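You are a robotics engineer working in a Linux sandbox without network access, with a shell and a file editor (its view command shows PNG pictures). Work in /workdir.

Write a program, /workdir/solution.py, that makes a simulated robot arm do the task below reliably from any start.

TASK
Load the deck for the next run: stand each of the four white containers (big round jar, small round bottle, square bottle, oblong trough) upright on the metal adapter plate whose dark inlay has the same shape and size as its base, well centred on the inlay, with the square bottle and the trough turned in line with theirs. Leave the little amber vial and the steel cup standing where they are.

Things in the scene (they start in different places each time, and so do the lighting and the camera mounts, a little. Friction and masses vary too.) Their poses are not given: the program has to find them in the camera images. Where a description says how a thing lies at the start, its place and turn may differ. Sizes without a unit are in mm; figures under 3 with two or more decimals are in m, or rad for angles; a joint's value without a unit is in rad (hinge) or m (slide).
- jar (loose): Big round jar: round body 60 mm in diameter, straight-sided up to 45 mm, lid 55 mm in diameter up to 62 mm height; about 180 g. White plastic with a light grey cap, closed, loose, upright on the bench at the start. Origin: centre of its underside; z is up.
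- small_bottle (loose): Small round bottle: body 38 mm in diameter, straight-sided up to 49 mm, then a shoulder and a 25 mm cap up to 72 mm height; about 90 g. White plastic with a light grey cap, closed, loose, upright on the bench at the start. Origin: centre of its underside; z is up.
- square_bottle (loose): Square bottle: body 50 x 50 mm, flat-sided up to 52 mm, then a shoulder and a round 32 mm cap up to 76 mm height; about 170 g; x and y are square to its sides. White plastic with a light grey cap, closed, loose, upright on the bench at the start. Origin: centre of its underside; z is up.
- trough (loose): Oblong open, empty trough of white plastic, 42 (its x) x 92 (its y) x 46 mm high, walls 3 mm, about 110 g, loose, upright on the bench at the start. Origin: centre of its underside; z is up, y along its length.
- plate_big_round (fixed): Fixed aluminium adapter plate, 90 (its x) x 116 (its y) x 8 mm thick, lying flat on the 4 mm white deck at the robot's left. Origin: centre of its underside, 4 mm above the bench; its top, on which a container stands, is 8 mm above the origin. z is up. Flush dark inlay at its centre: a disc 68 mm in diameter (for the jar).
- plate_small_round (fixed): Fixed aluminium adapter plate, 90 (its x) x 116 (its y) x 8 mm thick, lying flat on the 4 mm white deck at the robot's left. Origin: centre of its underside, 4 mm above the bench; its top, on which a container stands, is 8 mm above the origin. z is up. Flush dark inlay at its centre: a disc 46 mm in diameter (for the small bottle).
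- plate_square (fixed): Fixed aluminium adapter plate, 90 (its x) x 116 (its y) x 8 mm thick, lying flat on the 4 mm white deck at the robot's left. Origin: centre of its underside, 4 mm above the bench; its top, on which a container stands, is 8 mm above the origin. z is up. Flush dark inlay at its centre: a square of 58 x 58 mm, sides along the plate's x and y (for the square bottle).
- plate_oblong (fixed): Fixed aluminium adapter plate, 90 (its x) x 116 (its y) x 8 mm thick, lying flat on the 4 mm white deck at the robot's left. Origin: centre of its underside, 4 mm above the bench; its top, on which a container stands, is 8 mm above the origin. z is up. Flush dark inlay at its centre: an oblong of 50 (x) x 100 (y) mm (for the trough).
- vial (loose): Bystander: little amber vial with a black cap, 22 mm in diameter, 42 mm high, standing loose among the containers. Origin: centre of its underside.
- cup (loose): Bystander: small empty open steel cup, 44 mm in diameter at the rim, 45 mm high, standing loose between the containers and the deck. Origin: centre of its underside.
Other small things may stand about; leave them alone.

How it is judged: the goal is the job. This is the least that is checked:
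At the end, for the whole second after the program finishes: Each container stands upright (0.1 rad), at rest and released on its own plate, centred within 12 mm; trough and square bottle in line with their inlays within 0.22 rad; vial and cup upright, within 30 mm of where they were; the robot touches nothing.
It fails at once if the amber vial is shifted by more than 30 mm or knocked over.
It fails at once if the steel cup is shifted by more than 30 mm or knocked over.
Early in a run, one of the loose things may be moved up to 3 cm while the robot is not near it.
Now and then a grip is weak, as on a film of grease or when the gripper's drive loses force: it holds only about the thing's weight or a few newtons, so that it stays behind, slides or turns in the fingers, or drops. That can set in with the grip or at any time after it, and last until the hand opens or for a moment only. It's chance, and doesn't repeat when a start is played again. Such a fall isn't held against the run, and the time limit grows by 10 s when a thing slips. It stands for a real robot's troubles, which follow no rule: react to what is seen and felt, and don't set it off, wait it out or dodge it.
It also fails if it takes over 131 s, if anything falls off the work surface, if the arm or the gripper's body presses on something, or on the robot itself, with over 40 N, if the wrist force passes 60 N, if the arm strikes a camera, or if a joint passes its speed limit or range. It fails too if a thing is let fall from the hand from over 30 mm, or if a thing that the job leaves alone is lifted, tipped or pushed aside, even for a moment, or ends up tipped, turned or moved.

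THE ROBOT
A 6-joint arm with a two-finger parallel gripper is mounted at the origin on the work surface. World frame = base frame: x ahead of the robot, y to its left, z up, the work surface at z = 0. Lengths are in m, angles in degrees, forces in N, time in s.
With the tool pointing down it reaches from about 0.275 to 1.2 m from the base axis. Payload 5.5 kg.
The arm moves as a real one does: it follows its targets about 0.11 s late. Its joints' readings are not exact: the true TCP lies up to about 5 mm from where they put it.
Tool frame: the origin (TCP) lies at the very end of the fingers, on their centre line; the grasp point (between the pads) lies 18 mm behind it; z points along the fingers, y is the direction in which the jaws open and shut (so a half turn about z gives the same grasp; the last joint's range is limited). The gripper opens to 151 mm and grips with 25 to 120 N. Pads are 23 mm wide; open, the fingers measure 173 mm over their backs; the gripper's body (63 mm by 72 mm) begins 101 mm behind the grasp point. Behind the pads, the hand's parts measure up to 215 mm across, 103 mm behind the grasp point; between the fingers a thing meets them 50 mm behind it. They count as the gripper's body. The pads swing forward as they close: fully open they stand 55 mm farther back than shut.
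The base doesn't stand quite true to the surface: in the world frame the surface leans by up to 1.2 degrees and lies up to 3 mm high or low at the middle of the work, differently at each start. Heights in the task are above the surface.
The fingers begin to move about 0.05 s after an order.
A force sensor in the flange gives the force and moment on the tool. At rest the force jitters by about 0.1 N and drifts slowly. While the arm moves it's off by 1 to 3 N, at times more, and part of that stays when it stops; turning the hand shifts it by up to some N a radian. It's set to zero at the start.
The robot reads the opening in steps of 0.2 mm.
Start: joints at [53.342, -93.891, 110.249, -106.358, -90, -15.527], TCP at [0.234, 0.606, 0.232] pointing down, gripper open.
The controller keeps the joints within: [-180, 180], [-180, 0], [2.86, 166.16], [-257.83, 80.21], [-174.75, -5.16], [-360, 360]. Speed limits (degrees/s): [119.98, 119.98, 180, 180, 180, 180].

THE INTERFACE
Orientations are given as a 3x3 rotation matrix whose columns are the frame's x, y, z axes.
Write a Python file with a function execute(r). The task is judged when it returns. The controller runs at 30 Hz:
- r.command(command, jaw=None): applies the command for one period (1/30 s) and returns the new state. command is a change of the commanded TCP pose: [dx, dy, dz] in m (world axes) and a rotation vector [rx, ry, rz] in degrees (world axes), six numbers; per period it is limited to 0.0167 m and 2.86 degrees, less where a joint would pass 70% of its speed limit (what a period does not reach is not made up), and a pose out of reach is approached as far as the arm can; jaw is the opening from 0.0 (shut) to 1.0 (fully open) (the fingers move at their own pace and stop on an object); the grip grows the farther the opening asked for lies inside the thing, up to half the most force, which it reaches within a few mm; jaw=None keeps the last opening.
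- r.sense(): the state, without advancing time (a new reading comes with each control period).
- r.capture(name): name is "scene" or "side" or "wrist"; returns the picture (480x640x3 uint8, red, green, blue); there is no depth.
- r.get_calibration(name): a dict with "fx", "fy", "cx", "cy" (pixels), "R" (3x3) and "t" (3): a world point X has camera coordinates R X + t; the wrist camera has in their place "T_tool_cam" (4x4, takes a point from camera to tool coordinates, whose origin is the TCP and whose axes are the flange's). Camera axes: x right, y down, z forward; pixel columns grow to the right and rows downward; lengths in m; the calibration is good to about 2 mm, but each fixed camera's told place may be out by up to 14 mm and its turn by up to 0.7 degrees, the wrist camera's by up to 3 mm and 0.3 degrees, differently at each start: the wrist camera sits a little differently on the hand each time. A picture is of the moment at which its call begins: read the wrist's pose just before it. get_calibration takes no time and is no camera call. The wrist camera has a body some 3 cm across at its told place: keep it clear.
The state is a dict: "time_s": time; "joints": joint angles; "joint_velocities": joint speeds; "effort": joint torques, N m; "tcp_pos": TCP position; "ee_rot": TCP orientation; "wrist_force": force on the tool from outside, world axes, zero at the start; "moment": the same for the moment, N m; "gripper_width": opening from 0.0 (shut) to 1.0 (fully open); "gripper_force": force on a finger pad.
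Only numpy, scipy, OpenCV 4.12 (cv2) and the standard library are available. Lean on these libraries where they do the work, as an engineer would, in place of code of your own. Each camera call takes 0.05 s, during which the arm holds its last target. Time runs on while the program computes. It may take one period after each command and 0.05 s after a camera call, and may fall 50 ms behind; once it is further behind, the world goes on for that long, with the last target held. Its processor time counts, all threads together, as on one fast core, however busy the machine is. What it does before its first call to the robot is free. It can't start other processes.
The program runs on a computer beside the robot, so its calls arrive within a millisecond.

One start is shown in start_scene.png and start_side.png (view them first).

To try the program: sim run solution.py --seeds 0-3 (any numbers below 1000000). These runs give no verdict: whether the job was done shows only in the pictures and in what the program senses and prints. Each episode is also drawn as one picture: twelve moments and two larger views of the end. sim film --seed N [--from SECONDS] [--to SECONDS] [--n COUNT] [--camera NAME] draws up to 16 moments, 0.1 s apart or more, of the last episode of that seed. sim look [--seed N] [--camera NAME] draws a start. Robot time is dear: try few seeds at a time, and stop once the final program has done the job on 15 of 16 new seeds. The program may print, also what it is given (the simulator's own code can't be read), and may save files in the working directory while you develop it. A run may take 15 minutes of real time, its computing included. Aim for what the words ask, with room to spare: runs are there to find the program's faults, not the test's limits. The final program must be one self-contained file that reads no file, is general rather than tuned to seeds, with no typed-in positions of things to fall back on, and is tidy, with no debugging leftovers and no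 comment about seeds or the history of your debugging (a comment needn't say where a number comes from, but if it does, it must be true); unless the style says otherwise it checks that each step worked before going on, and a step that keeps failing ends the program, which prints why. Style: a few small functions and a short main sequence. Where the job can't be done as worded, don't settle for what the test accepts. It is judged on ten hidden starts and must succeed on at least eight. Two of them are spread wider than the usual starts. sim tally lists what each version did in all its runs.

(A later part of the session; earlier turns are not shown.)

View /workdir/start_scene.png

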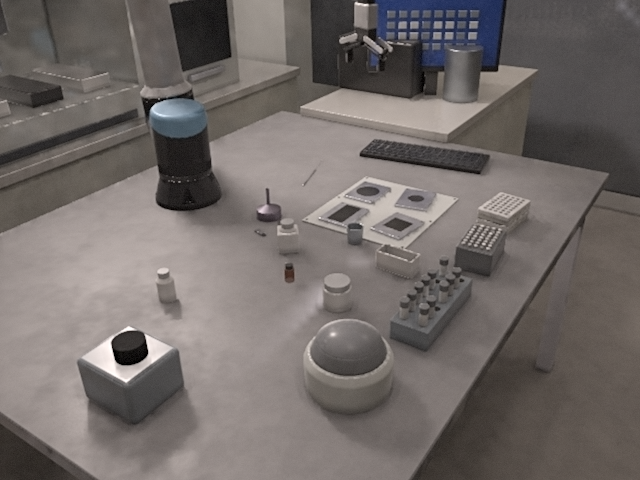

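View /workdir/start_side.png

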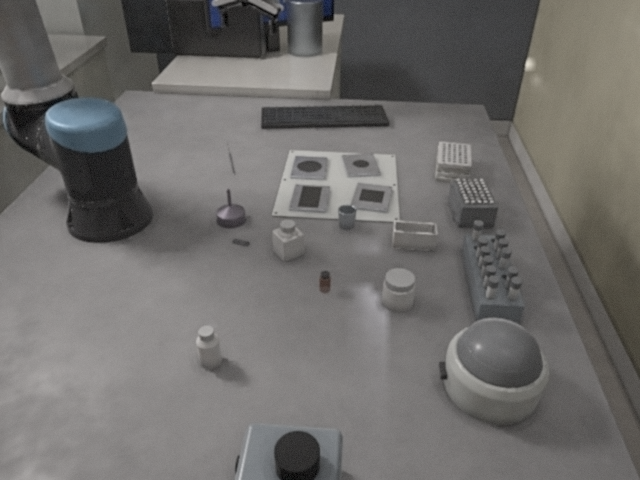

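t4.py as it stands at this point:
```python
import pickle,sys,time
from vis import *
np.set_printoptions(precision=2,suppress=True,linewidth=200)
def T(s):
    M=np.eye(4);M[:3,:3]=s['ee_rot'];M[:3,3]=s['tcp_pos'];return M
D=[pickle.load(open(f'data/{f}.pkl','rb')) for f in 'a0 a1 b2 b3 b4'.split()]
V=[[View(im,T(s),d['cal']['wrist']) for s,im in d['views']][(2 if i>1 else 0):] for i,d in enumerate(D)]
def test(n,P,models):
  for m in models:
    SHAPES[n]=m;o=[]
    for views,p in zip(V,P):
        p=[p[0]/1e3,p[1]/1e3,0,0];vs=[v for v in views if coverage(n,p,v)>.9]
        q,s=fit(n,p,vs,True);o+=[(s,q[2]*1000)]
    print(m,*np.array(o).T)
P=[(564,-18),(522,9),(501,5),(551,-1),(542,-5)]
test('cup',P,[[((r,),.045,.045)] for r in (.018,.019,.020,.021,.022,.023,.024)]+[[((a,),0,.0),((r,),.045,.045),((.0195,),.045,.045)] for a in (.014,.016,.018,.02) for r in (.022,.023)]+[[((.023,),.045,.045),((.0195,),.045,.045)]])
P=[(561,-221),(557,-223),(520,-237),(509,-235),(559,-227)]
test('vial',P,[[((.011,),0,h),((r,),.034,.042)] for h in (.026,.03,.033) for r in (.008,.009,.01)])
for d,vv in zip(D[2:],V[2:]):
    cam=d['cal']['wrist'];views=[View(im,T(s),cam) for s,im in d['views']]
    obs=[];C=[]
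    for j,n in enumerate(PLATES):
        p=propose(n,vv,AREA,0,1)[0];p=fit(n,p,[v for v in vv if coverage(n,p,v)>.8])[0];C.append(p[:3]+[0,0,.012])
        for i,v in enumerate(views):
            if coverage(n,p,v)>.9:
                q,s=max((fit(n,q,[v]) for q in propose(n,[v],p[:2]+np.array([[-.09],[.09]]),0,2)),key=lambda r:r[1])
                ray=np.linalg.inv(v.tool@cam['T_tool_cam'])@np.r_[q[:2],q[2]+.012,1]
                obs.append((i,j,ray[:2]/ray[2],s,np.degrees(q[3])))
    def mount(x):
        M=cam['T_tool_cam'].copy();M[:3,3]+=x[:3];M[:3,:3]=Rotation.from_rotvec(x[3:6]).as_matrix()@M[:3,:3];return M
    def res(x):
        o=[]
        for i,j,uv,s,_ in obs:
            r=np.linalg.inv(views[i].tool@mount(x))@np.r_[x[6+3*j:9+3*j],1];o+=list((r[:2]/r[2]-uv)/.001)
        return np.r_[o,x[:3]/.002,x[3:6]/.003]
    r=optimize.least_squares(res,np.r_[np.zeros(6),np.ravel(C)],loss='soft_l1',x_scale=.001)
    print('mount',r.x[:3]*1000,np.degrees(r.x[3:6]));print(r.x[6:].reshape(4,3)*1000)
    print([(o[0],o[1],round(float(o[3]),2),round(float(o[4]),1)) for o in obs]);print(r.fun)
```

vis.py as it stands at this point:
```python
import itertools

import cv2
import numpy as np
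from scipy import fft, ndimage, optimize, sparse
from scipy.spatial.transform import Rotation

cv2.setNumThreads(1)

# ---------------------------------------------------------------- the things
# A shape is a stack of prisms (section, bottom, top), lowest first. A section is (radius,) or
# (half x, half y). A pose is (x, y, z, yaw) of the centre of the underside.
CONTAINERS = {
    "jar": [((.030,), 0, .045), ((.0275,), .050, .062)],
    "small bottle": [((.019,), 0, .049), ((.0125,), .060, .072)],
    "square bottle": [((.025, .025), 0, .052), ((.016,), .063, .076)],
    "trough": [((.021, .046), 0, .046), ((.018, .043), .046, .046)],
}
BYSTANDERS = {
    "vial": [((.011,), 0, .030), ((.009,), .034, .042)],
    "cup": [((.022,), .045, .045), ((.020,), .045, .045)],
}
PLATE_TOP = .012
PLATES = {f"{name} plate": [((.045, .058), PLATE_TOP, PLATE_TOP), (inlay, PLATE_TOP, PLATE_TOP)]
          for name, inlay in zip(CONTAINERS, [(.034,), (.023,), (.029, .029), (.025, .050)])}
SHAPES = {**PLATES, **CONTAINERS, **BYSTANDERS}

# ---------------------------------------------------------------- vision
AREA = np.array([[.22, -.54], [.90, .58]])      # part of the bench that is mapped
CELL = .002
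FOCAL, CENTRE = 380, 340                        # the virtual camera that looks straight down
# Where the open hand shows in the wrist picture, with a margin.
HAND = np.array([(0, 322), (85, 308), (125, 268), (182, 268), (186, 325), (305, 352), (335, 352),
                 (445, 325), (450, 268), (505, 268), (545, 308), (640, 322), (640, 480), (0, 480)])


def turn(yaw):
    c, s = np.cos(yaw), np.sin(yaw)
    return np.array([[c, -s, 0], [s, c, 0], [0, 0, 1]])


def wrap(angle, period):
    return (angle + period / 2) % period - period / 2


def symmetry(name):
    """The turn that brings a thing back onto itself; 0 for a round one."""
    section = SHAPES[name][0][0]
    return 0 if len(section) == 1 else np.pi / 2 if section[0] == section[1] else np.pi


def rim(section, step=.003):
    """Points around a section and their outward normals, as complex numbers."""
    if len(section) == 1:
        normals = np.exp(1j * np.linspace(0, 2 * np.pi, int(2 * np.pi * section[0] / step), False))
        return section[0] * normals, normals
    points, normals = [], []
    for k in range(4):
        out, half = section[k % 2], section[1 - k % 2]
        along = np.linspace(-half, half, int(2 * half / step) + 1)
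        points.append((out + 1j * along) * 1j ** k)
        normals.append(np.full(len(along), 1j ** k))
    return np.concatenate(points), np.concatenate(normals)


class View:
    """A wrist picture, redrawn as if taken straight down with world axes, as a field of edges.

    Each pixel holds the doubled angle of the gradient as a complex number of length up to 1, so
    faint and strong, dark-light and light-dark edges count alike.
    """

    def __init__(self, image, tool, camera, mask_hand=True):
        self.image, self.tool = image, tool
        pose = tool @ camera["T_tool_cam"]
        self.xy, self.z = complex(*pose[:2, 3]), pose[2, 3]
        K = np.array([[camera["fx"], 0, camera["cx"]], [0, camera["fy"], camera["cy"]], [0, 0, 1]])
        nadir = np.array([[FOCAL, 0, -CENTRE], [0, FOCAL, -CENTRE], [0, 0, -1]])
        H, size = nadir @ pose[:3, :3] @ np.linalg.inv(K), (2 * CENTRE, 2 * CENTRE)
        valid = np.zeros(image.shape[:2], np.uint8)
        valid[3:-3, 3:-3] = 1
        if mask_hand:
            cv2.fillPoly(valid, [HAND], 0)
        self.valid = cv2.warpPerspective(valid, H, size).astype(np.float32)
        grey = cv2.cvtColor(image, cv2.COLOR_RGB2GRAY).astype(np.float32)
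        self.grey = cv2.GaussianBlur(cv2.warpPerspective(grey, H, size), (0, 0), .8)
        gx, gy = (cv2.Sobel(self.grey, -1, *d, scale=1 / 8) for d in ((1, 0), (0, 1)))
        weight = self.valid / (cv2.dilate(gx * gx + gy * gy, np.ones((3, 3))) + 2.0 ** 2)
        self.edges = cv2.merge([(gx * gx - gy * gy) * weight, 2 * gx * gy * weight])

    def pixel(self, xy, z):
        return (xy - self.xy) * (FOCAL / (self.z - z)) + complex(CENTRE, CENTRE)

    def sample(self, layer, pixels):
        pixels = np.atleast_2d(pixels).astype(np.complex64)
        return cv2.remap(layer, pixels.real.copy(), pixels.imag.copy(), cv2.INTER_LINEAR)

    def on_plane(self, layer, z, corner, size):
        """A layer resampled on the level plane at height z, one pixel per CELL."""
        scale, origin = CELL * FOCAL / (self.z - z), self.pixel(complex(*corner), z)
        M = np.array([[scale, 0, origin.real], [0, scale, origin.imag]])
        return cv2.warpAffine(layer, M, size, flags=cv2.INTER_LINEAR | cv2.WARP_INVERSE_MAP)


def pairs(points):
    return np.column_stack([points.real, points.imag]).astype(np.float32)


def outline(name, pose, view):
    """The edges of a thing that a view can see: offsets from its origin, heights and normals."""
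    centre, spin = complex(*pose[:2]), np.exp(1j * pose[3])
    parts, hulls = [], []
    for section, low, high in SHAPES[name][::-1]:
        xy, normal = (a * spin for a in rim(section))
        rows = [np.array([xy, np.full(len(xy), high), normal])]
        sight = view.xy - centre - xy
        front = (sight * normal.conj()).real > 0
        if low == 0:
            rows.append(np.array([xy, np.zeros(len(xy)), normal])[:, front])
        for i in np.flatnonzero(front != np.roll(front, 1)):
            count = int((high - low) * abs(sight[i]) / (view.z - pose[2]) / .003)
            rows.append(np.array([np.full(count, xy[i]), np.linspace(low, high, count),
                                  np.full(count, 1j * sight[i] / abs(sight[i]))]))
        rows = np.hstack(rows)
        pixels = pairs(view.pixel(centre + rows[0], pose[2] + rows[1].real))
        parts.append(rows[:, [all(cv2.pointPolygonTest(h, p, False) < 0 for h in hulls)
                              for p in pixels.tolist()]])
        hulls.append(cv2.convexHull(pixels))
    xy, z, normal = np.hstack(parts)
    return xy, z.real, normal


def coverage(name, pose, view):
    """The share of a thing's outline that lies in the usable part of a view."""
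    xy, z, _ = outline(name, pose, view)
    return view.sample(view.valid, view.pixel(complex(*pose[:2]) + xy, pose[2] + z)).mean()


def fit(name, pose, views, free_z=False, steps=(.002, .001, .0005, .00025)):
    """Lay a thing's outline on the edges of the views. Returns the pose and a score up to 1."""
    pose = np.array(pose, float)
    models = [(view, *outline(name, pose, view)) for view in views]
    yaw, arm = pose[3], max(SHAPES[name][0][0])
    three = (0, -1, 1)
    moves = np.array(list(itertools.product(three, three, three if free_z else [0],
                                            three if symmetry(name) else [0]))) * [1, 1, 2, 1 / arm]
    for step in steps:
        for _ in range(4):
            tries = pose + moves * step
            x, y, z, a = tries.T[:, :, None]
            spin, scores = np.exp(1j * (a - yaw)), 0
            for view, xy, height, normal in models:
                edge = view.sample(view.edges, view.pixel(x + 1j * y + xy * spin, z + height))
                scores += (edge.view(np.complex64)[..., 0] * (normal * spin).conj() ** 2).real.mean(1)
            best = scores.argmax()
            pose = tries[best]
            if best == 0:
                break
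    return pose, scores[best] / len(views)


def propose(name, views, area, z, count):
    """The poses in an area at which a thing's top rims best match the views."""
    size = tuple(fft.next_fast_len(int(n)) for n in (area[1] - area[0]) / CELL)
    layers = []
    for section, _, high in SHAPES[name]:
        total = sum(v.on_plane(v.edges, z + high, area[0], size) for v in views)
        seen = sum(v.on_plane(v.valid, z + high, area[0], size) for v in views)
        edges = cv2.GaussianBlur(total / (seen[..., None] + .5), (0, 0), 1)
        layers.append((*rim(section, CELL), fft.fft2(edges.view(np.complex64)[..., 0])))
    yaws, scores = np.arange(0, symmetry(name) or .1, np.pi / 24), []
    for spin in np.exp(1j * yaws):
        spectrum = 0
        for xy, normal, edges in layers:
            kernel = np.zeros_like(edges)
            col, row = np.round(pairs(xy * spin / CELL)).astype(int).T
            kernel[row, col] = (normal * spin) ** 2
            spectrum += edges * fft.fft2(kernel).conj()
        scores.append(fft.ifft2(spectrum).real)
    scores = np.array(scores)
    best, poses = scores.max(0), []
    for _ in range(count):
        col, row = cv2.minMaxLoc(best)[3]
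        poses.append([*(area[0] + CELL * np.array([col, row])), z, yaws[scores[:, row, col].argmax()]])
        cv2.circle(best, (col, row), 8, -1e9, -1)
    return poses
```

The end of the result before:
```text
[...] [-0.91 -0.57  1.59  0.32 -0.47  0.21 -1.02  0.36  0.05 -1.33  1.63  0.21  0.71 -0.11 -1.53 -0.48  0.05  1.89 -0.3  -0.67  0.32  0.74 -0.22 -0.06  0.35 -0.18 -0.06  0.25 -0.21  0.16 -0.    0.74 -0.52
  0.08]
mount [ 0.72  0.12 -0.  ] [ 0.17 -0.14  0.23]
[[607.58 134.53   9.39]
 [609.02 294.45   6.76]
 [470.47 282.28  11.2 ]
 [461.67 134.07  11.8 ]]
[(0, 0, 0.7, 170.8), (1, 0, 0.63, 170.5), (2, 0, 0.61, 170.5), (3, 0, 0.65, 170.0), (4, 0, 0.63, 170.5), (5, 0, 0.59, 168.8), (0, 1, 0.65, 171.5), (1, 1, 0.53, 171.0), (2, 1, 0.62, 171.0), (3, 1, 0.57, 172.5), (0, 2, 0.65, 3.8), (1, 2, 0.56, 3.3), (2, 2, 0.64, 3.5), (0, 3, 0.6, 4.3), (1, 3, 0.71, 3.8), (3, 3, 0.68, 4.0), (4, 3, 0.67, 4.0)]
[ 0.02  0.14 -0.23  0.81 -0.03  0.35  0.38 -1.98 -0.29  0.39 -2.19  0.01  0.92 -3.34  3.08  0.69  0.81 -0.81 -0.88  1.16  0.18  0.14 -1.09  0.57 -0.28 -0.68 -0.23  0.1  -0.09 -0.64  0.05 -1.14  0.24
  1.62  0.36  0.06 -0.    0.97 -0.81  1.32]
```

```bash
cd /workdir; python3 - <<'E'
s=open('t4.py').read()
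a=s.index("test('cup'");b=s.index("for d,vv")
s=s[:a]+"test('cup',P,[[((r,),.045,.045)] for r in (.016,.017,.0175,.018,.0185)]+[[((.022,),.045,.045),((.018,),.045,.045)]])\nfor n in PLATES: SHAPES[n+'i']=SHAPES[n][1:]\n"+s[b:]
s=s.replace("                ray=","                q,s=fit(n+'i',q,[v],steps=(.001,.0005,.00025))\n                ray=")
s=s.replace("o+=list((r[:2]/r[2]-uv)/.001)","u=r[:2]/r[2];o+=list((u*(1+x[18]+x[19]*(u@u))-uv)/.001)").replace("x[3:6]/.003]","x[3:6]/.003,x[18:]/PR]").replace("np.ravel(C)]","np.ravel(C),0,0]").replace("r.x[6:].reshape(4,3)*1000","r.x[6:18].reshape(4,3)[:,2]*1000,r.x[18:]*100,r.cost")
s=s.replace("    r=optimize","    for PR in (1e-6,.05):\n     r=optimize").replace("    print('mount'","     print('mount'")
open('t4.py','w').write(s)
E
python3 t4.py
```

```text
[((0.016,), 0.045, 0.045)] [0.35 0.34 0.36 0.41 0.37] [0. 5. 0. 3. 0.]
[((0.017,), 0.045, 0.045)] [0.48 0.44 0.48 0.44 0.44] [0.5 3.5 0.5 9.  1.5]
[((0.0175,), 0.045, 0.045)] [0.62 0.58 0.59 0.54 0.57] [ 0.   2.5 -1.   5.  -1. ]
[((0.018,), 0.045, 0.045)] [0.74 0.67 0.71 0.67 0.69] [-0.5  2.5 -1.5  2.5 -1.5]
[((0.0185,), 0.045, 0.045)] [0.73 0.67 0.73 0.72 0.71] [-0.5  2.  -1.5  2.  -2. ]
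[((0.022,), 0.045, 0.045), ((0.018,), 0.045, 0.045)] [0.61 0.56 0.66 0.49 0.51] [-0.5  2.  -1.5  1.  -1.5]
mount [ 0.72 -1.03 -0.  ] [ 0.18 -0.09  0.11]
[12.31 11.79 11.04 10.65] [-0. -0.] 3.2601233873766544
mount [ 0.34 -1.05 -0.  ] [ 0.18 -0.11  0.11]
[13.86 13.35 12.6  12.23] [-0.28 -0.3 ] 3.227532673355004
[(0, 0, 0.9, 174.5), (1, 0, 0.9, 174.5), (3, 0, 0.88, 174.0), (4, 0, 0.55, 174.2), (0, 1, 0.91, 168.1), (1, 1, 0.89, 168.0), (2, 1, 0.84, 168.2), (0, 2, 0.81, 7.3), (1, 2, 0.8, 6.8), (2, 2, 0.81, 7.0), (3, 2, 0.68, 6.8), (4, 2, 0.77, 6.8), (0, 3, 0.84, 177.7), (1, 3, 0.83, 177.7), (2, 3, 0.71, 178.0), (3, 3, 0.46, 178.0)]
[ 0.06  0.08  0.06  0.32 -1.08 -0.29  0.67  0.39  0.03 -0.16  0.34 -0.01  0.04  0.15 -0.5  -0.05  0.1  -0.15  0.4  -0.28 -1.13  0.06  0.05  0.47 -0.35 -0.08  0.3  -0.63  0.26 -0.15 -0.05  0.58  0.17
 -0.52 -0.    1.04 -0.64  0.62 -0.06 -0.06]
mount [-0.2   0.48 -0.  ] [ 0.14 -0.08  0.03]
[18.86 16.93 16.06 16.7 ] [-0. -0.] 3.866695957156634
mount [-0.49  0.47 -0.  ] [ 0.13 -0.11  0.03]
[20.19 18.23 17.49 18.09] [-0.2  -0.56] 3.840459476308046
[(0, 0, 0.83, 176.5), (1, 0, 0.84, 176.7), (2, 0, 0.82, 176.7), (3, 0, 0.87, 176.7), (0, 1, 0.89, 4.0), (1, 1, 0.88, 2.1), (2, 1, 0.87, 2.8), (3, 1, 0.89, 2.3), (4, 1, 0.89, 2.3), (3, 2, 0.81, 2.1), (4, 2, 0.82, 2.1), (0, 3, 0.81, 169.1), (1, 3, 0.82, 169.0), (2, 3, 0.79, 169.0)]
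[-0.28 -0.08  0.25  0.18  0.12  0.01 -1.    0.24 -0.23 -0.45  0.53 -0.05  0.78 -0.04 -0.83 -0.52 -0.25  1.17 -0.39 -0.99  0.42  1.15 -0.09 -0.11  0.46 -0.2   0.08  0.29 -0.25  0.23 -0.    0.78 -0.62
  0.18 -0.04 -0.11]
mount [ 0.12  0.33 -0.  ] [ 0.16 -0.06  0.26]
[ 8.79  6.86  8.74 10.82] [-0. -0.] 5.236394996443505
mount [-0.08  0.33 -0.  ] [ 0.16 -0.07  0.26]
[ 9.68  7.74  9.67 11.68] [-0.13 -0.33] 5.2228487643237616
[(0, 0, 0.89, 170.8), (1, 0, 0.88, 170.5), (2, 0, 0.82, 170.5), (3, 0, 0.84, 170.0), (4, 0, 0.74, 170.5), (5, 0, 0.79, 168.8), (0, 1, 0.87, 171.5), (1, 1, 0.86, 171.0), (2, 1, 0.82, 171.0), (3, 1, 0.84, 172.5), (0, 2, 0.82, 3.8), (1, 2, 0.79, 3.8), (2, 2, 0.81, 3.5), (0, 3, 0.81, 4.3), (1, 3, 0.82, 4.1), (3, 3, 0.81, 4.0), (4, 3, 0.8, 4.3)]
[-0.4  -0.57  0.3   0.49  0.38 -0.24 -0.75 -0.88 -0.08  1.52 -0.9   0.19 -0.34 -0.17  0.45  0.08  0.09  0.07 -0.76  0.28  0.21 -0.32  0.54  0.08  0.13  0.17  0.01 -0.15  0.24 -0.14 -0.29 -0.73  0.54
  1.17 -0.04  0.16 -0.    0.94 -0.41  1.48 -0.03 -0.07]
```

```bash
cd /workdir; python3 - <<'E'
v=open('vis.py').read()
head='''"""Stand four white containers on the adapter plates whose inlays match their bases.

The wrist camera surveys the bench. Known things are found by laying their outlines on the edges in
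the pictures, anything else that stands up by stereo. Each container is carried just above the
surface on a route around the other things, watched all the way, set down by feel and then checked
against its inlay. Lengths are in metres and angles in radians.
"""
'''
v=head+v.replace("from scipy import fft, ndimage, optimize, sparse\n","from scipy import fft, ndimage, optimize, sparse\n")
v=v.replace('((.020,), .045, .045)','((.0183,), .045, .045)').replace('((.011,), 0, .030)','((.011,), 0, .031)')
a=v.index("PLATE_TOP = ");b=v.index("# ---------------------------------------------------------------- vision")
v=v[:a]+'''PLATE_TOP = .012
INLAYS = {f"{name} inlay": [(section, PLATE_TOP, PLATE_TOP)]
          for name, section in zip(CONTAINERS, [(.034,), (.023,), (.029, .029), (.025, .050)])}
PLATES = {f"{name} plate": [((.045, .058), PLATE_TOP, PLATE_TOP)] + INLAYS[f"{name} inlay"]
          for name in CONTAINERS}
LOOSE = {**CONTAINERS, **BYSTANDERS}
SHAPES = {**LOOSE, **PLATES, **INLAYS}


class Failure(Exception):
    """A step that cannot be done; the message says why."""


'''+v[b:]
v=v.replace('''AREA = np.array([[.22, -.54], [.90, .58]])      # part of the bench that is mapped
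CELL = .002
''','''BENCH = np.array([[.20, -.58], [.88, .50]])     # corners of the region that is mapped
LEFT_SIDE = np.array([[.28, -.04], [.80, .50]])     # searched for the plates
FRONT = np.array([[.26, -.56], [.82, .16]])     # searched for the loose things
CELL = .002
GOOD_FIT = .33                                  # least score of a thing that counts as seen
''').replace("self.image, self.tool = image, tool","self.tool = tool").replace("self.grey = cv2","self.grey = cv2")
v+='''

def distance_to(name, pose, xy):
    """How far points lie outside a thing's footprint; negative inside."""
    section = SHAPES[name][0][0]
    local = (xy - complex(*pose[:2])) * np.exp(-1j * pose[3])
    if len(section) == 1:
        return abs(local) - section[0]
    dx, dy = abs(local.real) - section[0], abs(local.imag) - section[1]
    return np.hypot(np.maximum(dx, 0), np.maximum(dy, 0)) + np.minimum(np.maximum(dx, dy), 0)


def overlaps(name, pose, others):
    """Whether a thing would stand well inside one of the others."""
    centre, radius = complex(*pose[:2]), min(SHAPES[name][0][0])
    return any(distance_to(n, p, centre) < radius - .008 for n, p in others.items() if n != name)


def find(names, views, area):
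    """Search an area for things, giving each place to the thing that fits it best."""
    candidates, found = [], {}
    for name in names:
        for pose in propose(name, views, area, 0, 5):
            seen = [v for v in views if coverage(name, pose, v) > .8]
            if seen:
                pose, score = fit(name, pose, seen, free_z=len(seen) > 1)
                if abs(pose[2]) < .016:
                    candidates.append((score - .15 / len(seen) ** 2, name, pose))
    for score, name, pose in sorted(candidates, key=lambda c: -c[0]):
        if name not in found and score > .25 and not overlaps(name, pose, found):
            found[name] = pose
    if len(found) < len(names):
        raise Failure("cannot find the " + ", ".join(n for n in names if n not in found))
    return found


def near(name, pose, view, reach):
    """Poses worth trying for a thing that may lie up to `reach` from where it was."""
    half = reach + np.linalg.norm(SHAPES[name][0][0])
    tries = propose(name, [view], pose[:2] + np.array([[-half], [half]]), pose[2], 3)
    return [p for p in tries if np.linalg.norm(p[:2] - pose[:2]) < reach]


def calibrate(camera, plates, views):
    """Correct the camera's mount so that all views agree on the inlays, and place the inlays."""
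    told, sights = camera["T_tool_cam"], []
    for index, name in enumerate(CONTAINERS):
        plate, inlay = f"{name} plate", f"{name} inlay"
        for view in views:
            if coverage(inlay, plates[plate], view) > .95:
                tries = [plates[plate]] + near(plate, plates[plate], view, .015)
                pose, _ = max((fit(plate, p, [view]) for p in tries), key=lambda f: f[1])
                pose, score = fit(inlay, pose, [view])
                ray = np.linalg.solve(view.tool @ told, [*pose[:2], pose[2] + PLATE_TOP, 1])
                if score > .5:
                    sights.append((index, np.linalg.inv(view.tool), ray[:2] / ray[2]))

    def mount(x):
        return transform(Rotation.from_rotvec(x[3:6]).as_matrix() @ told[:3, :3], told[:3, 3] + x[:3])

    def misfit(x):
        to_camera, centres = np.linalg.inv(mount(x)), x[6:].reshape(-1, 3) + [0, 0, PLATE_TOP]
        rays = np.array([to_camera @ to_tool @ [*centres[i], 1] for i, to_tool, _ in sights])
        errors = rays[:, :2] / rays[:, 2:3] - [seen for _, _, seen in sights]
        return np.r_[errors.ravel() / .001, (x - start) / np.r_[[.002] * 3, [.003] * 3, [.02] * 12]]

    if len({index for index, _, _ in sights}) < len(CONTAINERS):
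        raise Failure("cannot see every inlay clearly")
    start = np.r_[np.zeros(6), np.ravel([plates[name][:3] for name in PLATES])]
    x = optimize.least_squares(misfit, start, loss="soft_l1", x_scale=.001).x
    return ({**camera, "T_tool_cam": mount(x)},
            {name: np.r_[p, plates[name][3]] for name, p in zip(PLATES, x[6:].reshape(-1, 3))})


def surface_frame(poses):
    """The frame whose plane z = 0 passes through the origins of the things."""
    points = np.array([pose[:3] for pose in poses.values()])
    a, b, c = optimize.least_squares(lambda k: points[:, :2] @ k[:2] + k[2] - points[:, 2],
                                     np.zeros(3), loss="soft_l1", f_scale=.001).x
    return transform(Rotation.from_rotvec([b, -a, 0]).as_matrix(), [0, 0, c])


def raised_points(a, b):
    """Where things stand up from the bench, by stereo between two views from the same height."""
    base = b.xy - a.xy
    M = cv2.getRotationMatrix2D((CENTRE, CENTRE), np.degrees(np.angle(base)), 1)
    left, right, left_ok, right_ok = (cv2.warpAffine(layer, M, layer.shape)
                                      for layer in (a.grey, b.grey, a.valid, b.valid))
    least, most = (int(FOCAL * abs(base) / (a.z - z)) for z in (-.02, .14))
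    matcher = cv2.StereoSGBM_create(least, (most - least) // 16 * 16 + 16, 5, 200, 1600, 1, 0, 15, 60, 1)
    shift = matcher.compute(np.uint8(left), np.uint8(right)) / 16
    raised = (shift > FOCAL * abs(base) / (a.z - .017)) & (left_ok == 1)
    raised &= abs(cv2.Sobel(left, -1, 1, 0, scale=1 / 8)) > 2.5
    row, col = np.nonzero(raised)
    xy = a.xy + (col + 1j * row - complex(CENTRE, CENTRE)) * base / shift[raised]
    return xy[right_ok[row, (col - shift[raised]).astype(int)] == 1]


class Bench:
    """What is known of the bench: its frame, the poses in that frame, and unnamed clutter."""

    def __init__(self, camera, shots):
        self.camera, self.frame = camera, np.eye(4)
        views = [self.view(shot) for shot in shots]
        plates = find(PLATES, views[2:], LEFT_SIDE)
        self.camera, self.plates = calibrate(camera, plates, views[:5])
        self.things = {}
        views = self.level(shots)
        self.things = find(LOOSE, views[2:], FRONT)
        views = self.level(shots)
        self.map_clutter(views)
        for view in views:
            self.track(view)

    def view(self, shot, mask_hand=True):
        image, tool = shot
        return View(image, np.linalg.solve(self.frame, tool), self.camera, mask_hand)

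    def level(self, shots):
        """Lay the frame on the surface that the things stand on; returns the views in it."""
        poses = {**self.plates, **self.things}
        change = surface_frame(poses)
        self.frame = self.frame @ change
        for pose in poses.values():
            pose[:3] = *np.linalg.solve(change, [*pose[:3], 1])[:2], 0
        return [self.view(shot) for shot in shots]

    def map_clutter(self, views):
        points = np.concatenate([raised_points(a, b) for a, b in zip(views, views[1:])])
        counts = np.histogram2d(points.imag, points.real, GRID.shape, BENCH.T[::-1])[0]
        self.clutter = (counts > 0) & (ndimage.uniform_filter(np.minimum(counts, 1), 5) > .3)
        for name, pose in {**self.plates, **self.things}.items():
            self.clutter &= distance_to(name, pose, GRID) > .014

    def ground(self, pose):
        """The height at which a thing stands at this place."""
        xy = complex(*pose[:2])
        return PLATE_TOP * any(distance_to(n, p, xy) < 0 for n, p in self.plates.items())

    def track(self, view, reach=.045):
        """Update the poses of the loose things from one view; returns the names of those seen."""
        seen = []
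        for name, old in self.things.items():
            if coverage(name, old, view) < .9:
                continue
            pose, score = fit(name, old, [view])
            bar = score + .1
            for other in near(name, old, view, reach):
                other[2] = self.ground(other)
                other, other_score = fit(name, other, [view])
                if other_score > bar and not overlaps(name, other, self.things):
                    pose, score, bar = other, other_score, other_score
            if score > GOOD_FIT:
                if np.linalg.norm(pose[:2] - old[:2]) > .008:
                    self.clutter &= distance_to(name, pose, GRID) > .025
                self.things[name] = pose
                seen.append(name)
        return seen

    def misplacement(self, name):
        """A container's distance from the centre of its inlay, and its turn out of line."""
        error = self.things[name] - self.plates[f"{name} plate"]
        return np.linalg.norm(error[:2]), abs(wrap(error[3], symmetry(name))) if symmetry(name) else 0

    def room(self, name):
        """A map of the distance to everything but the named container."""
        # Clutter may be tall enough to meet the knuckles, which stand out beyond the fingers.
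        room = ndimage.distance_transform_edt(~self.clutter) * CELL - .015
        for other, pose in self.things.items():
            if other != name:
                room = np.minimum(room, distance_to(other, pose, GRID))
        return room.astype(np.float32)


# ---------------------------------------------------------------- planning
FINGER = (.0125, .008)      # half width and half thickness
SLACK = .006                # gap on each side of a container between the opened pads
CARRY_LOW = .022            # height of a carried container's underside, going around things
CARRY_HIGH = .105           # and going over them, where there is no way around
TIGHT, ROOMY = .004, .010   # least and wanted clearance
STEP, TURNS = .01, 12       # the route lattice: spacing, and hand turns per half circle

Plan = collections.namedtuple("Plan", "name width offset route clearance grasp_clearance")


def hand_outline(name, offset, slack):
    """Points around a container and the fingers beside it, in hand axes, and its width there."""
    body = rim(SHAPES[name][0][0], .008)[0] * np.exp(1j * offset)
    section = SHAPES[name][0][0]
    half = section[0] if len(section) == 1 else body.imag.max()
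    finger = rim(FINGER, .008)[0] + 1j * (half + slack + FINGER[1])
    return body, np.r_[finger, -finger], 2 * half


def clearance(room, points, xy, yaw):
    """The least room around an outline, for each of many hand poses."""
    xy, yaw = np.broadcast_arrays(xy, yaw)
    cells = (xy[..., None] + points * np.exp(1j * yaw)[..., None] - GRID[0, 0]) / CELL
    values = ndimage.map_coordinates(room, [cells.imag, cells.real], order=1, mode="nearest")
    return values.min(-1)


def crowding(gap):
    return 1 + 200 * np.exp(-np.maximum(gap, 0) / .006)


def lattice_graph(cost):
    """Neighbouring (turn, x, y) nodes, joined at their distance times their mean cost."""
    index, edges = np.arange(cost.size).reshape(cost.shape), []
    for move in list(itertools.product((-1, 0, 1), repeat=3))[:13]:
        a = index[:, 1:-1, 1:-1].ravel()
        b = np.roll(index, move, (0, 1, 2))[:, 1:-1, 1:-1].ravel()
        length = STEP * np.linalg.norm(np.multiply(move, (2, 1, 1)))
        edges.append((length * (cost.flat[a] + cost.flat[b]) / 2, a, b))
    weight, a, b = map(np.concatenate, zip(*edges))
    return sparse.csr_matrix((weight, (a, b)), (cost.size, cost.size))


def plan_carry(bench, name, offset):
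    """The best grasp and route to the plate, with the container turned by `offset` in the hand."""
    start, goal, room = bench.things[name], bench.plates[f"{name} plate"], bench.room(name)
    here, there = complex(*start[:2]), complex(*goal[:2])
    body, fingers, width = hand_outline(name, offset, 0)
    loaded, opened = np.r_[body, fingers], hand_outline(name, offset, SLACK)[1]
    xs, ys = (np.arange(low + (at - low) % STEP, high, STEP)
              for at, low, high in zip(start, *(BENCH + [[.08, .04], [-.08, -.04]])))
    nodes, yaws = xs[:, None] + 1j * ys, start[3] - offset + np.arange(TURNS) * np.pi / TURNS
    cost = np.array([crowding(clearance(room, loaded, nodes, yaw)) for yaw in yaws])
    for plate, pose in bench.plates.items():        # a plate's edge is no place to stop
        cost += 2. * (distance_to(plate, pose, nodes) < width / 2)

    period = symmetry(name) or np.pi / TURNS
    grasps = np.arange(0, TURNS, round(period / np.pi * TURNS))
    ends = (goal[3] - offset if symmetry(name) else yaws[0]) + np.arange(len(grasps)) * period
    gaps = clearance(room, opened, there, ends)
    ends = ends[gaps >= min(gaps.max(), 2 * ROOMY)]
    end_layers = np.round((ends - yaws[0]) / np.pi * TURNS).astype(int) % TURNS
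    total, following, _ = sparse.csgraph.dijkstra(
        lattice_graph(cost), False, end_layers * nodes.size + abs(nodes - there).argmin(),
        return_predecessors=True, min_only=True)
    gaps, firsts = clearance(room, opened, here, yaws[grasps]), grasps * nodes.size + abs(nodes - here).argmin()
    best = np.argmin(total[firsts] + .05 * crowding(gaps) + 100 * (gaps < TIGHT))
    path = [firsts[best]]
    while following[path[-1]] >= 0:
        path.append(following[path[-1]])

    layer, node = np.divmod([path[0]] + path, nodes.size)
    route = np.column_stack([pairs(nodes.flat[node]), np.unwrap(yaws[layer], period=np.pi)])
    end = ends[list(end_layers).index(layer[-1])]
    route[0, :2], route[-1] = start[:2], (*goal[:2], route[-1, 2] + wrap(end - route[-1, 2], np.pi))
    padded = np.pad(route, ((8, 8), (0, 0)), "reflect", reflect_type="odd")
    route = ndimage.gaussian_filter1d(padded, 1.5, axis=0)[8:-8]
    room_en_route = clearance(room, loaded, route[:, 0] + 1j * route[:, 1], route[:, 2])
    return Plan(name, width, offset, route, room_en_route, gaps[best])


def choose_plan(bench, names):
    """The first roomy plan, far plates first and the trough by its narrow side; else the roomiest."""
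    names = sorted(names, key=lambda name: -bench.plates[f"{name} plate"][1])
    plans = []
    for name, offset in [(n, np.pi / 2) for n in names] + [(n, 0) for n in names if n == "trough"]:
        plan = plan_carry(bench, name, offset)
        if min(plan.grasp_clearance, plan.clearance.min()) >= ROOMY:
            return plan
        plans.append(plan)
    plan = max(plans, key=lambda p: (min(p.grasp_clearance, TIGHT), min(p.grasp_clearance, p.clearance.min())))
    if plan.grasp_clearance < 0:
        raise Failure("no room for the fingers beside the " + ", ".join(names))
    return plan


# ---------------------------------------------------------------- the arm
PERIOD = 1 / 30
OPEN = .151
FAST, CARRY_SPEED, TURN_SPEED = .35, .15, 1.3
RAMP = .3                   # seconds to reach full speed
BUMP = 15                   # newtons that mean the hand has run into something


class Arm:
    """Moves the hand, pointing down, through poses (x, y, z, yaw) of the frame `self.frame`."""

    def __init__(self, r):
        self.r, self.frame = r, np.eye(4)
        state = r.sense()
        self.target = transform(state["ee_rot"], state["tcp_pos"])
        self.pose = np.r_[state["tcp_pos"], np.arctan2(*state["ee_rot"][1::-1, 0])]

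    def step(self, pose, jaw=None):
        target = self.frame @ transform(turn(pose[3]) @ np.diag([1, -1, -1]), pose[:3])
        spin = Rotation.from_matrix(target[:3, :3] @ self.target[:3, :3].T).as_rotvec(degrees=True)
        state = self.r.command(np.r_[target[:3, 3] - self.target[:3, 3], spin], jaw)
        self.pose, self.target = np.array(pose), target
        return state

    def wait(self, seconds):
        for _ in range(round(seconds / PERIOD)):
            state = self.step(self.pose)
        return state

    def move(self, points, speed=FAST, width=None, stop=None):
        """Follow a line through the poses. Returns False if stop(state) cut the move short."""
        points = np.vstack([self.pose, points])
        legs = np.diff(points, axis=0)
        times = np.maximum(np.linalg.norm(legs[:, :3], axis=1) / speed, abs(legs[:, 3]) / TURN_SPEED)
        times = np.r_[0, np.cumsum(times + 1e-6)]
        pace = np.convolve(np.ones(int(times[-1] / PERIOD) + 1), np.ones(round(RAMP / PERIOD)))
        for t in np.cumsum(pace) / pace.sum() * times[-1]:
            state = self.step([np.interp(t, times, column) for column in points.T],
                              None if width is None else width / OPEN)
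            if stop and stop(state):
                return False
        return True

    def move_z(self, z, speed=FAST, width=None, stop=None):
        return self.move([*self.pose[:2], z, self.pose[3]], speed, width, stop)

    def bumped(self, limit=BUMP):
        """A stop test for a force that differs from the present one."""
        rest = self.r.sense()["wrist_force"]
        return lambda state: np.linalg.norm(state["wrist_force"] - rest) > limit

    def jaws(self, width):
        """Order an opening, wait for the fingers to stop, and return the opening reached."""
        widths = []
        while len(widths) < 7 or (np.ptp(widths[-4:]) > .0003 and len(widths) < 90):
            widths.append(self.step(self.pose, width / OPEN)["gripper_width"] * OPEN)
        return widths[-1]

    def shot(self):
        state = self.r.sense()
        return self.r.capture("wrist"), transform(state["ee_rot"], state["tcp_pos"])

    def shot_from(self, pose):
        """Go to a pose, open the hand wide and take a picture at rest."""
        self.move(pose, width=OPEN)
        self.jaws(OPEN)
        drift = np.linalg.solve(self.target, transform(self.r.sense()["ee_rot"], self.r.sense()["tcp_pos"]))
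        return self.shot()


# ---------------------------------------------------------------- the job
# The first three views look at the deck from three sides; the rest zigzag across the bench.
SURVEY = [(.50, .25, .30, np.pi / 2), (.58, .20, .30, 0), (.50, .20, .30, -np.pi / 2)] + [
    (x, y, .30, -np.pi / 2) for x, y in zip(itertools.cycle([.61, .48]), [.09, -.01, -.11, -.21, -.31, -.39])]
OVERVIEW, HOVER = .34, .14  # heights of the hand for a wide look and for a close one
TRIES = 5


def grip_height(name):
    """Height of the TCP above the underside: low on the body, with the cap clear of the palm."""
    return max(.016, SHAPES[name][-1][2] - .056)


def look(arm, bench, xy, z, yaw, reach=.045):
    """Look down from above a place and update the bench; returns the names of the things seen."""
    return bench.track(bench.view(arm.shot_from([*xy, z, yaw])), reach)


def approach(arm, bench, names):
    """Hover over the next container, with a plan that a close look at it has confirmed."""
    plan = choose_plan(bench, names)
    for _ in range(TRIES):
        yaw = arm.pose[3] + wrap(plan.route[0, 2] - arm.pose[3], np.pi)
        yaw -= np.pi * np.trunc(yaw / np.pi)
        if plan.name not in look(arm, bench, plan.route[0, :2], HOVER, yaw):
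            if plan.name not in look(arm, bench, plan.route[0, :2], OVERVIEW, yaw, reach=.12):
                raise Failure(f"the {plan.name} no longer stands upright where it was")
        plan = choose_plan(bench, [plan.name])
        shift = np.r_[plan.route[0, :2] - arm.pose[:2], wrap(plan.route[0, 2] - yaw, np.pi)]
        if np.linalg.norm(shift[:2]) < .015 and arm.pose[2] == HOVER:
            plan.route[:, 2] += yaw + shift[2] - plan.route[0, 2]
            return plan
    raise Failure(f"the {plan.name} is never where it was last seen")


def grasp(arm, bench, plan):
    """Go down around the container and close on it. Returns whether the hand has it."""
    (x, y, yaw), z = plan.route[0], bench.things[plan.name][2] + grip_height(plan.name)
    arm.move([x, y, .11, yaw], width=plan.width + 2 * SLACK)
    arm.jaws(plan.width + 2 * SLACK)
    if not arm.move_z(z, .10, stop=arm.bumped(8)):
        return False
    arm.wait(.15)
    return abs(arm.jaws(plan.width - .010) - plan.width) < .004


class GripWatch:
    """A stop test for carrying: tells from the jaws, the force and the camera that the grip fails."""

    def __init__(self, arm, bench, plan):
        self.arm, self.bench, self.plan = arm, bench, plan
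        self.width, self.bumped = arm.r.sense()["gripper_width"], arm.bumped()
        self.seat, self.score = self.in_hand(0)
        self.ticks = 0

    def in_hand(self, guess):
        """Where the container appears to be, from the hand's axis and in hand axes, and how well it fits."""
        view = self.bench.view(self.arm.shot(), mask_hand=False)
        heading, axis = complex(*view.tool[:2, 0]), complex(*view.tool[:2, 3])
        xy = axis + guess * heading
        pose = [xy.real, xy.imag, view.tool[2, 3] - grip_height(self.plan.name), np.angle(heading) + self.plan.offset]
        pose, score = fit(self.plan.name, pose, [view], steps=(.001, .0005))
        return (complex(*pose[:2]) - axis) / heading, score

    def slid(self):
        seat, score = self.in_hand(self.seat)
        return abs(seat - self.seat) > .003 or score < .4 * self.score

    def __call__(self, state):
        self.ticks += 1
        return (abs(state["gripper_width"] - self.width) * OPEN > .002 or self.bumped(state)
                or (self.ticks % 6 == 0 and self.slid()))


def carry(arm, bench, plan):
    """Lift the container and take it along its route. Returns whether it arrived in the hand."""
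    high = ndimage.maximum_filter1d(plan.clearance < TIGHT, 7)
    heights = np.where(high, CARRY_HIGH, CARRY_LOW) + grip_height(plan.name)
    points = [(x, y, z, yaw) for (x, y, yaw), before, after in zip(plan.route, np.r_[heights[0], heights], heights)
              for z in (before, after)]
    watch = GripWatch(arm, bench, plan)
    return (arm.move(points[0], CARRY_SPEED, stop=watch) and not watch.slid()
            and arm.move(points, CARRY_SPEED, stop=watch) and not watch.slid())


def set_down(arm, bench, plan):
    """Lower the container until it is felt to stand, and note where it is."""
    arm.wait(.2)
    floor = bench.ground(arm.pose) + grip_height(plan.name)
    touched = arm.bumped(4)
    if arm.move_z(min(arm.pose[2], floor + .010), .05, stop=touched):
        arm.move_z(floor - .006, .012, stop=touched)
    bench.things[plan.name] = np.r_[arm.pose[:2], bench.ground(arm.pose), arm.pose[3] + plan.offset]


def let_go(arm, plan):
    arm.jaws(plan.width + 2 * SLACK)
    arm.move_z(HOVER, .25)


def unplaced(arm, bench):
    """The containers not yet well centred and in line; less strict once time runs short."""
    limits = (.004, .06) if arm.r.sense()["time_s"] < 105 else (.008, .14)
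    return [name for name in CONTAINERS if np.any(np.greater(bench.misplacement(name), limits))]


def load_deck(arm):
    bench = Bench(arm.r.get_calibration("wrist"), [arm.shot_from(pose) for pose in SURVEY])
    arm.frame = bench.frame
    tries = collections.Counter()
    while names := unplaced(arm, bench):
        plan = approach(arm, bench, names)
        tries[plan.name] += 1
        if tries[plan.name] > TRIES:
            raise Failure(f"the {plan.name} is not on its inlay after {TRIES} tries")
        if not grasp(arm, bench, plan):
            print(f"missed the {plan.name}")
        else:
            if not carry(arm, bench, plan):
                print(f"the {plan.name} slipped")
            set_down(arm, bench, plan)
        let_go(arm, plan)
        if plan.name not in look(arm, bench, arm.pose[:2], HOVER, arm.pose[3]):
            raise Failure(f"the {plan.name} does not stand where it was let go")
        if names := unplaced(arm, bench):
            middle = np.mean([bench.things[name][:2] for name in [*names, *BYSTANDERS]], axis=0)
            look(arm, bench, middle, OVERVIEW, arm.pose[3])
    for name in CONTAINERS:
        offset, angle = bench.misplacement(name)
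        print(f"{name}: {offset * 1000:.1f} mm off centre, {np.degrees(angle):.1f} degrees out of line")


def execute(r):
    try:
        load_deck(Arm(r))
    except Failure as failure:
        print("stopped:", failure)
'''
v=v.replace("import itertools","import collections\nimport itertools")
v=v.replace("GOOD_FIT = ","GRID = sum(np.meshgrid(*(np.arange(a + CELL / 2, b, CELL) * unit for a, b, unit in zip(*BENCH, (1, 1j)))))\nGOOD_FIT = ")
v=v.replace("def wrap(","def transform(rotation, position):\n    return np.vstack([np.column_stack([rotation, position]), [0, 0, 0, 1]])\n\n\ndef wrap(")
v=v.replace('''        drift = np.linalg.solve(self.target, transform(self.r.sense()["ee_rot"], self.r.sense()["tcp_pos"]))\n''','')
open('solution.py','w').write(v)
E
cat > dbg_tail.py <<'E'

# ---- debug harness
import pickle,time,os,traceback
np.set_printoptions(precision=1,suppress=True,linewidth=160)
LOG=dict(shots=[],states=[],ev=[],watch=[],plans=[])
class Spy:
    def __init__(s,r): s.r=r
    def command(s,c,jaw=None):
        st=s.r.command(c,jaw);LOG['states'].append(st);return st
    def sense(s): return s.r.sense()
    def capture(s,n):
        st=s.r.sense();im=s.r.capture(n);LOG['shots'].append((st,im));return im
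    def get_calibration(s,n): LOG['cal']=s.r.get_calibration(n);return LOG['cal']
def now(): return round(LOG['states'][-1]['time_s'],1)
def hook(o,n,f):
    g=o[n] if isinstance(o,dict) else getattr(o,n)
    def w(*a,**k):
        r=g(*a,**k);f(r,*a);return r
    o.__setitem__(n,w) if isinstance(o,dict) else setattr(o,n,w)
def ev(*a): LOG['ev'].append(' '.join(map(str,(now(),)+a)))
G=globals()
hook(G,'choose_plan',lambda p,b,n:(LOG['plans'].append((tuple(p),{k:v.copy() for k,v in b.things.items()},b.clutter.copy(),b.plates)),ev('plan',p.name,p.offset>0,round(p.grasp_clearance*1e3),round(p.clearance.min()*1e3),len(p.route))))
hook(Bench,'track',lambda r,b,*a:ev('track',*[f'{n[:3]}{b.things[n][:2]*1e3}' for n in r]))
hook(G,'grasp',lambda r,a,b,p:ev('grasp',r,round(a.r.sense()['gripper_width']*151,1),a.r.sense()['gripper_force']))
hook(G,'carry',lambda r,a,b,p:ev('carry',r))
hook(G,'set_down',lambda r,a,b,p:ev('down',r,round((a.pose[2]-grip_height(p.name))*1e3,1)))
hook(GripWatch,'in_hand',lambda r,w,*a:LOG['watch'].append((now(),w.plan.name,r,len(LOG['shots'])-1)))
_ex=execute
def execute(r):
    try: _ex(Spy(r))
    except Exception: print(traceback.format_exc())
    n=len(os.listdir('runs'));print('log',n,'t',r.sense()['time_s'])
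    LOG['shots']=[(s,cv2.imencode('.png',i,[16,1])[1]) if 0 else (s,i) for s,i in LOG['shots']]
    pickle.dump(LOG,open(f'runs/{n}.pkl','wb'))
E
mkdir -p runs; cat > go.sh <<'E'
cat solution.py dbg_tail.py > dbg.py
for s in "$@"; do sim run dbg.py --seeds $s; done
E
cat > ev.py <<'E'
import pickle,sys,numpy as np
L=pickle.load(open(f'runs/{sys.argv[1]}.pkl','rb'))
print('\n'.join(L['ev']))
if len(sys.argv)>2:
  for t,n,r,i in L['watch']: print(t,n[:3],np.round(r[0]*1e3,1),*np.round(r[1:],2),i,end=' | ')
E
cat > t5.py <<'E'
import pickle,sys,time
from solution import *
np.set_printoptions(precision=3,suppress=True)
for f in sys.argv[1:]:
    d=pickle.load(open(f,'rb'));t=time.process_time()
    b=Bench(d['cal']['wrist'],[(im,transform(s['ee_rot'],s['tcp_pos'])) for s,im in d['views']])
    print(time.process_time()-t,b.things,b.plates,b.frame[2])
    for n in CONTAINERS:
        t=time.process_time();p=plan_carry(b,n,np.pi/2);print(n,time.process_time()-t,p.width,p.grasp_clearance,p.clearance.min(),p.route[[0,-1]].ravel(),len(p.route))
E
python3 t5.py data/b3.pkl data/b4.pkl
```

```text
2.9732327320000005 {'trough': array([ 0.444, -0.195,  0.   ,  2.023]), 'jar': array([ 0.59 , -0.358,  0.   ,  0.   ]), 'square bottle': array([ 0.51 , -0.35 ,  0.   ,  1.208]), 'cup': array([0.551, 0.   , 0.   , 0.   ]), 'vial': array([ 0.51 , -0.232,  0.   ,  0.   ]), 'small bottle': array([ 0.68 , -0.212,  0.   ,  0.   ])} {'jar plate': array([0.604, 0.31 , 0.   , 3.084]), 'small bottle plate': array([0.59 , 0.151, 0.   , 0.04 ]), 'square bottle plate': array([0.441, 0.116, 0.   , 0.036]), 'trough plate': array([0.446, 0.289, 0.   , 2.95 ])} [0.004 0.012 1.    0.001]
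jar 0.2804536390000001 0.06 0.037674557 0.012682147 [ 0.59  -0.358  0.     0.604  0.31   0.524] 93
small bottle 0.24557519900000013 0.038 0.070677675 0.017568713 [ 0.68  -0.212  0.524  0.59   0.151  1.047] 39
square bottle 0.2940564409999995 0.05 0.036036342 0.022086263 [ 0.51  -0.35  -0.363  0.441  0.116 -1.535] 60
trough 0.3107810959999995 0.04200000000000001 -0.014472434 -0.014974312 [ 0.444 -0.195  0.452  0.446  0.289  1.38 ] 77
2.973031401 {'vial': array([ 0.561, -0.225,  0.   ,  0.   ]), 'trough': array([ 0.656, -0.332,  0.   ,  0.998]), 'jar': array([ 0.604, -0.107,  0.   ,  0.   ]), 'cup': array([ 0.543, -0.004,  0.   ,  0.   ]), 'square bottle': array([ 0.475, -0.122,  0.   ,  0.927]), 'small bottle': array([ 0.554, -0.403,  0.   ,  0.   ])} {'jar plate': array([0.607, 0.135, 0.   , 2.972]), 'small bottle plate': array([0.609, 0.294, 0.   , 2.985]), 'square bottle plate': array([0.47 , 0.283, 0.   , 0.062]), 'trough plate': array([0.461, 0.134, 0.   , 0.071])} [-0.014 -0.012  1.     0.007]
jar 0.29721704199999976 0.06 0.0516104 0.010901861 [ 0.604 -0.107 -0.785  0.607  0.135  0.524] 68
small bottle 0.27340137999999925 0.038 0.054282766 0.025220145 [ 0.554 -0.403  0.     0.609  0.294  0.   ] 89
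square bottle 0.31317757899999954 0.05 0.060239747 0.0337764 [ 0.475 -0.122  0.927  0.47   0.283  0.062] 46
trough 0.3254675349999996 0.04200000000000001 0.060901843 0.029050156 [ 0.656 -0.332 -0.573  0.461  0.134 -1.5  ] 63
```

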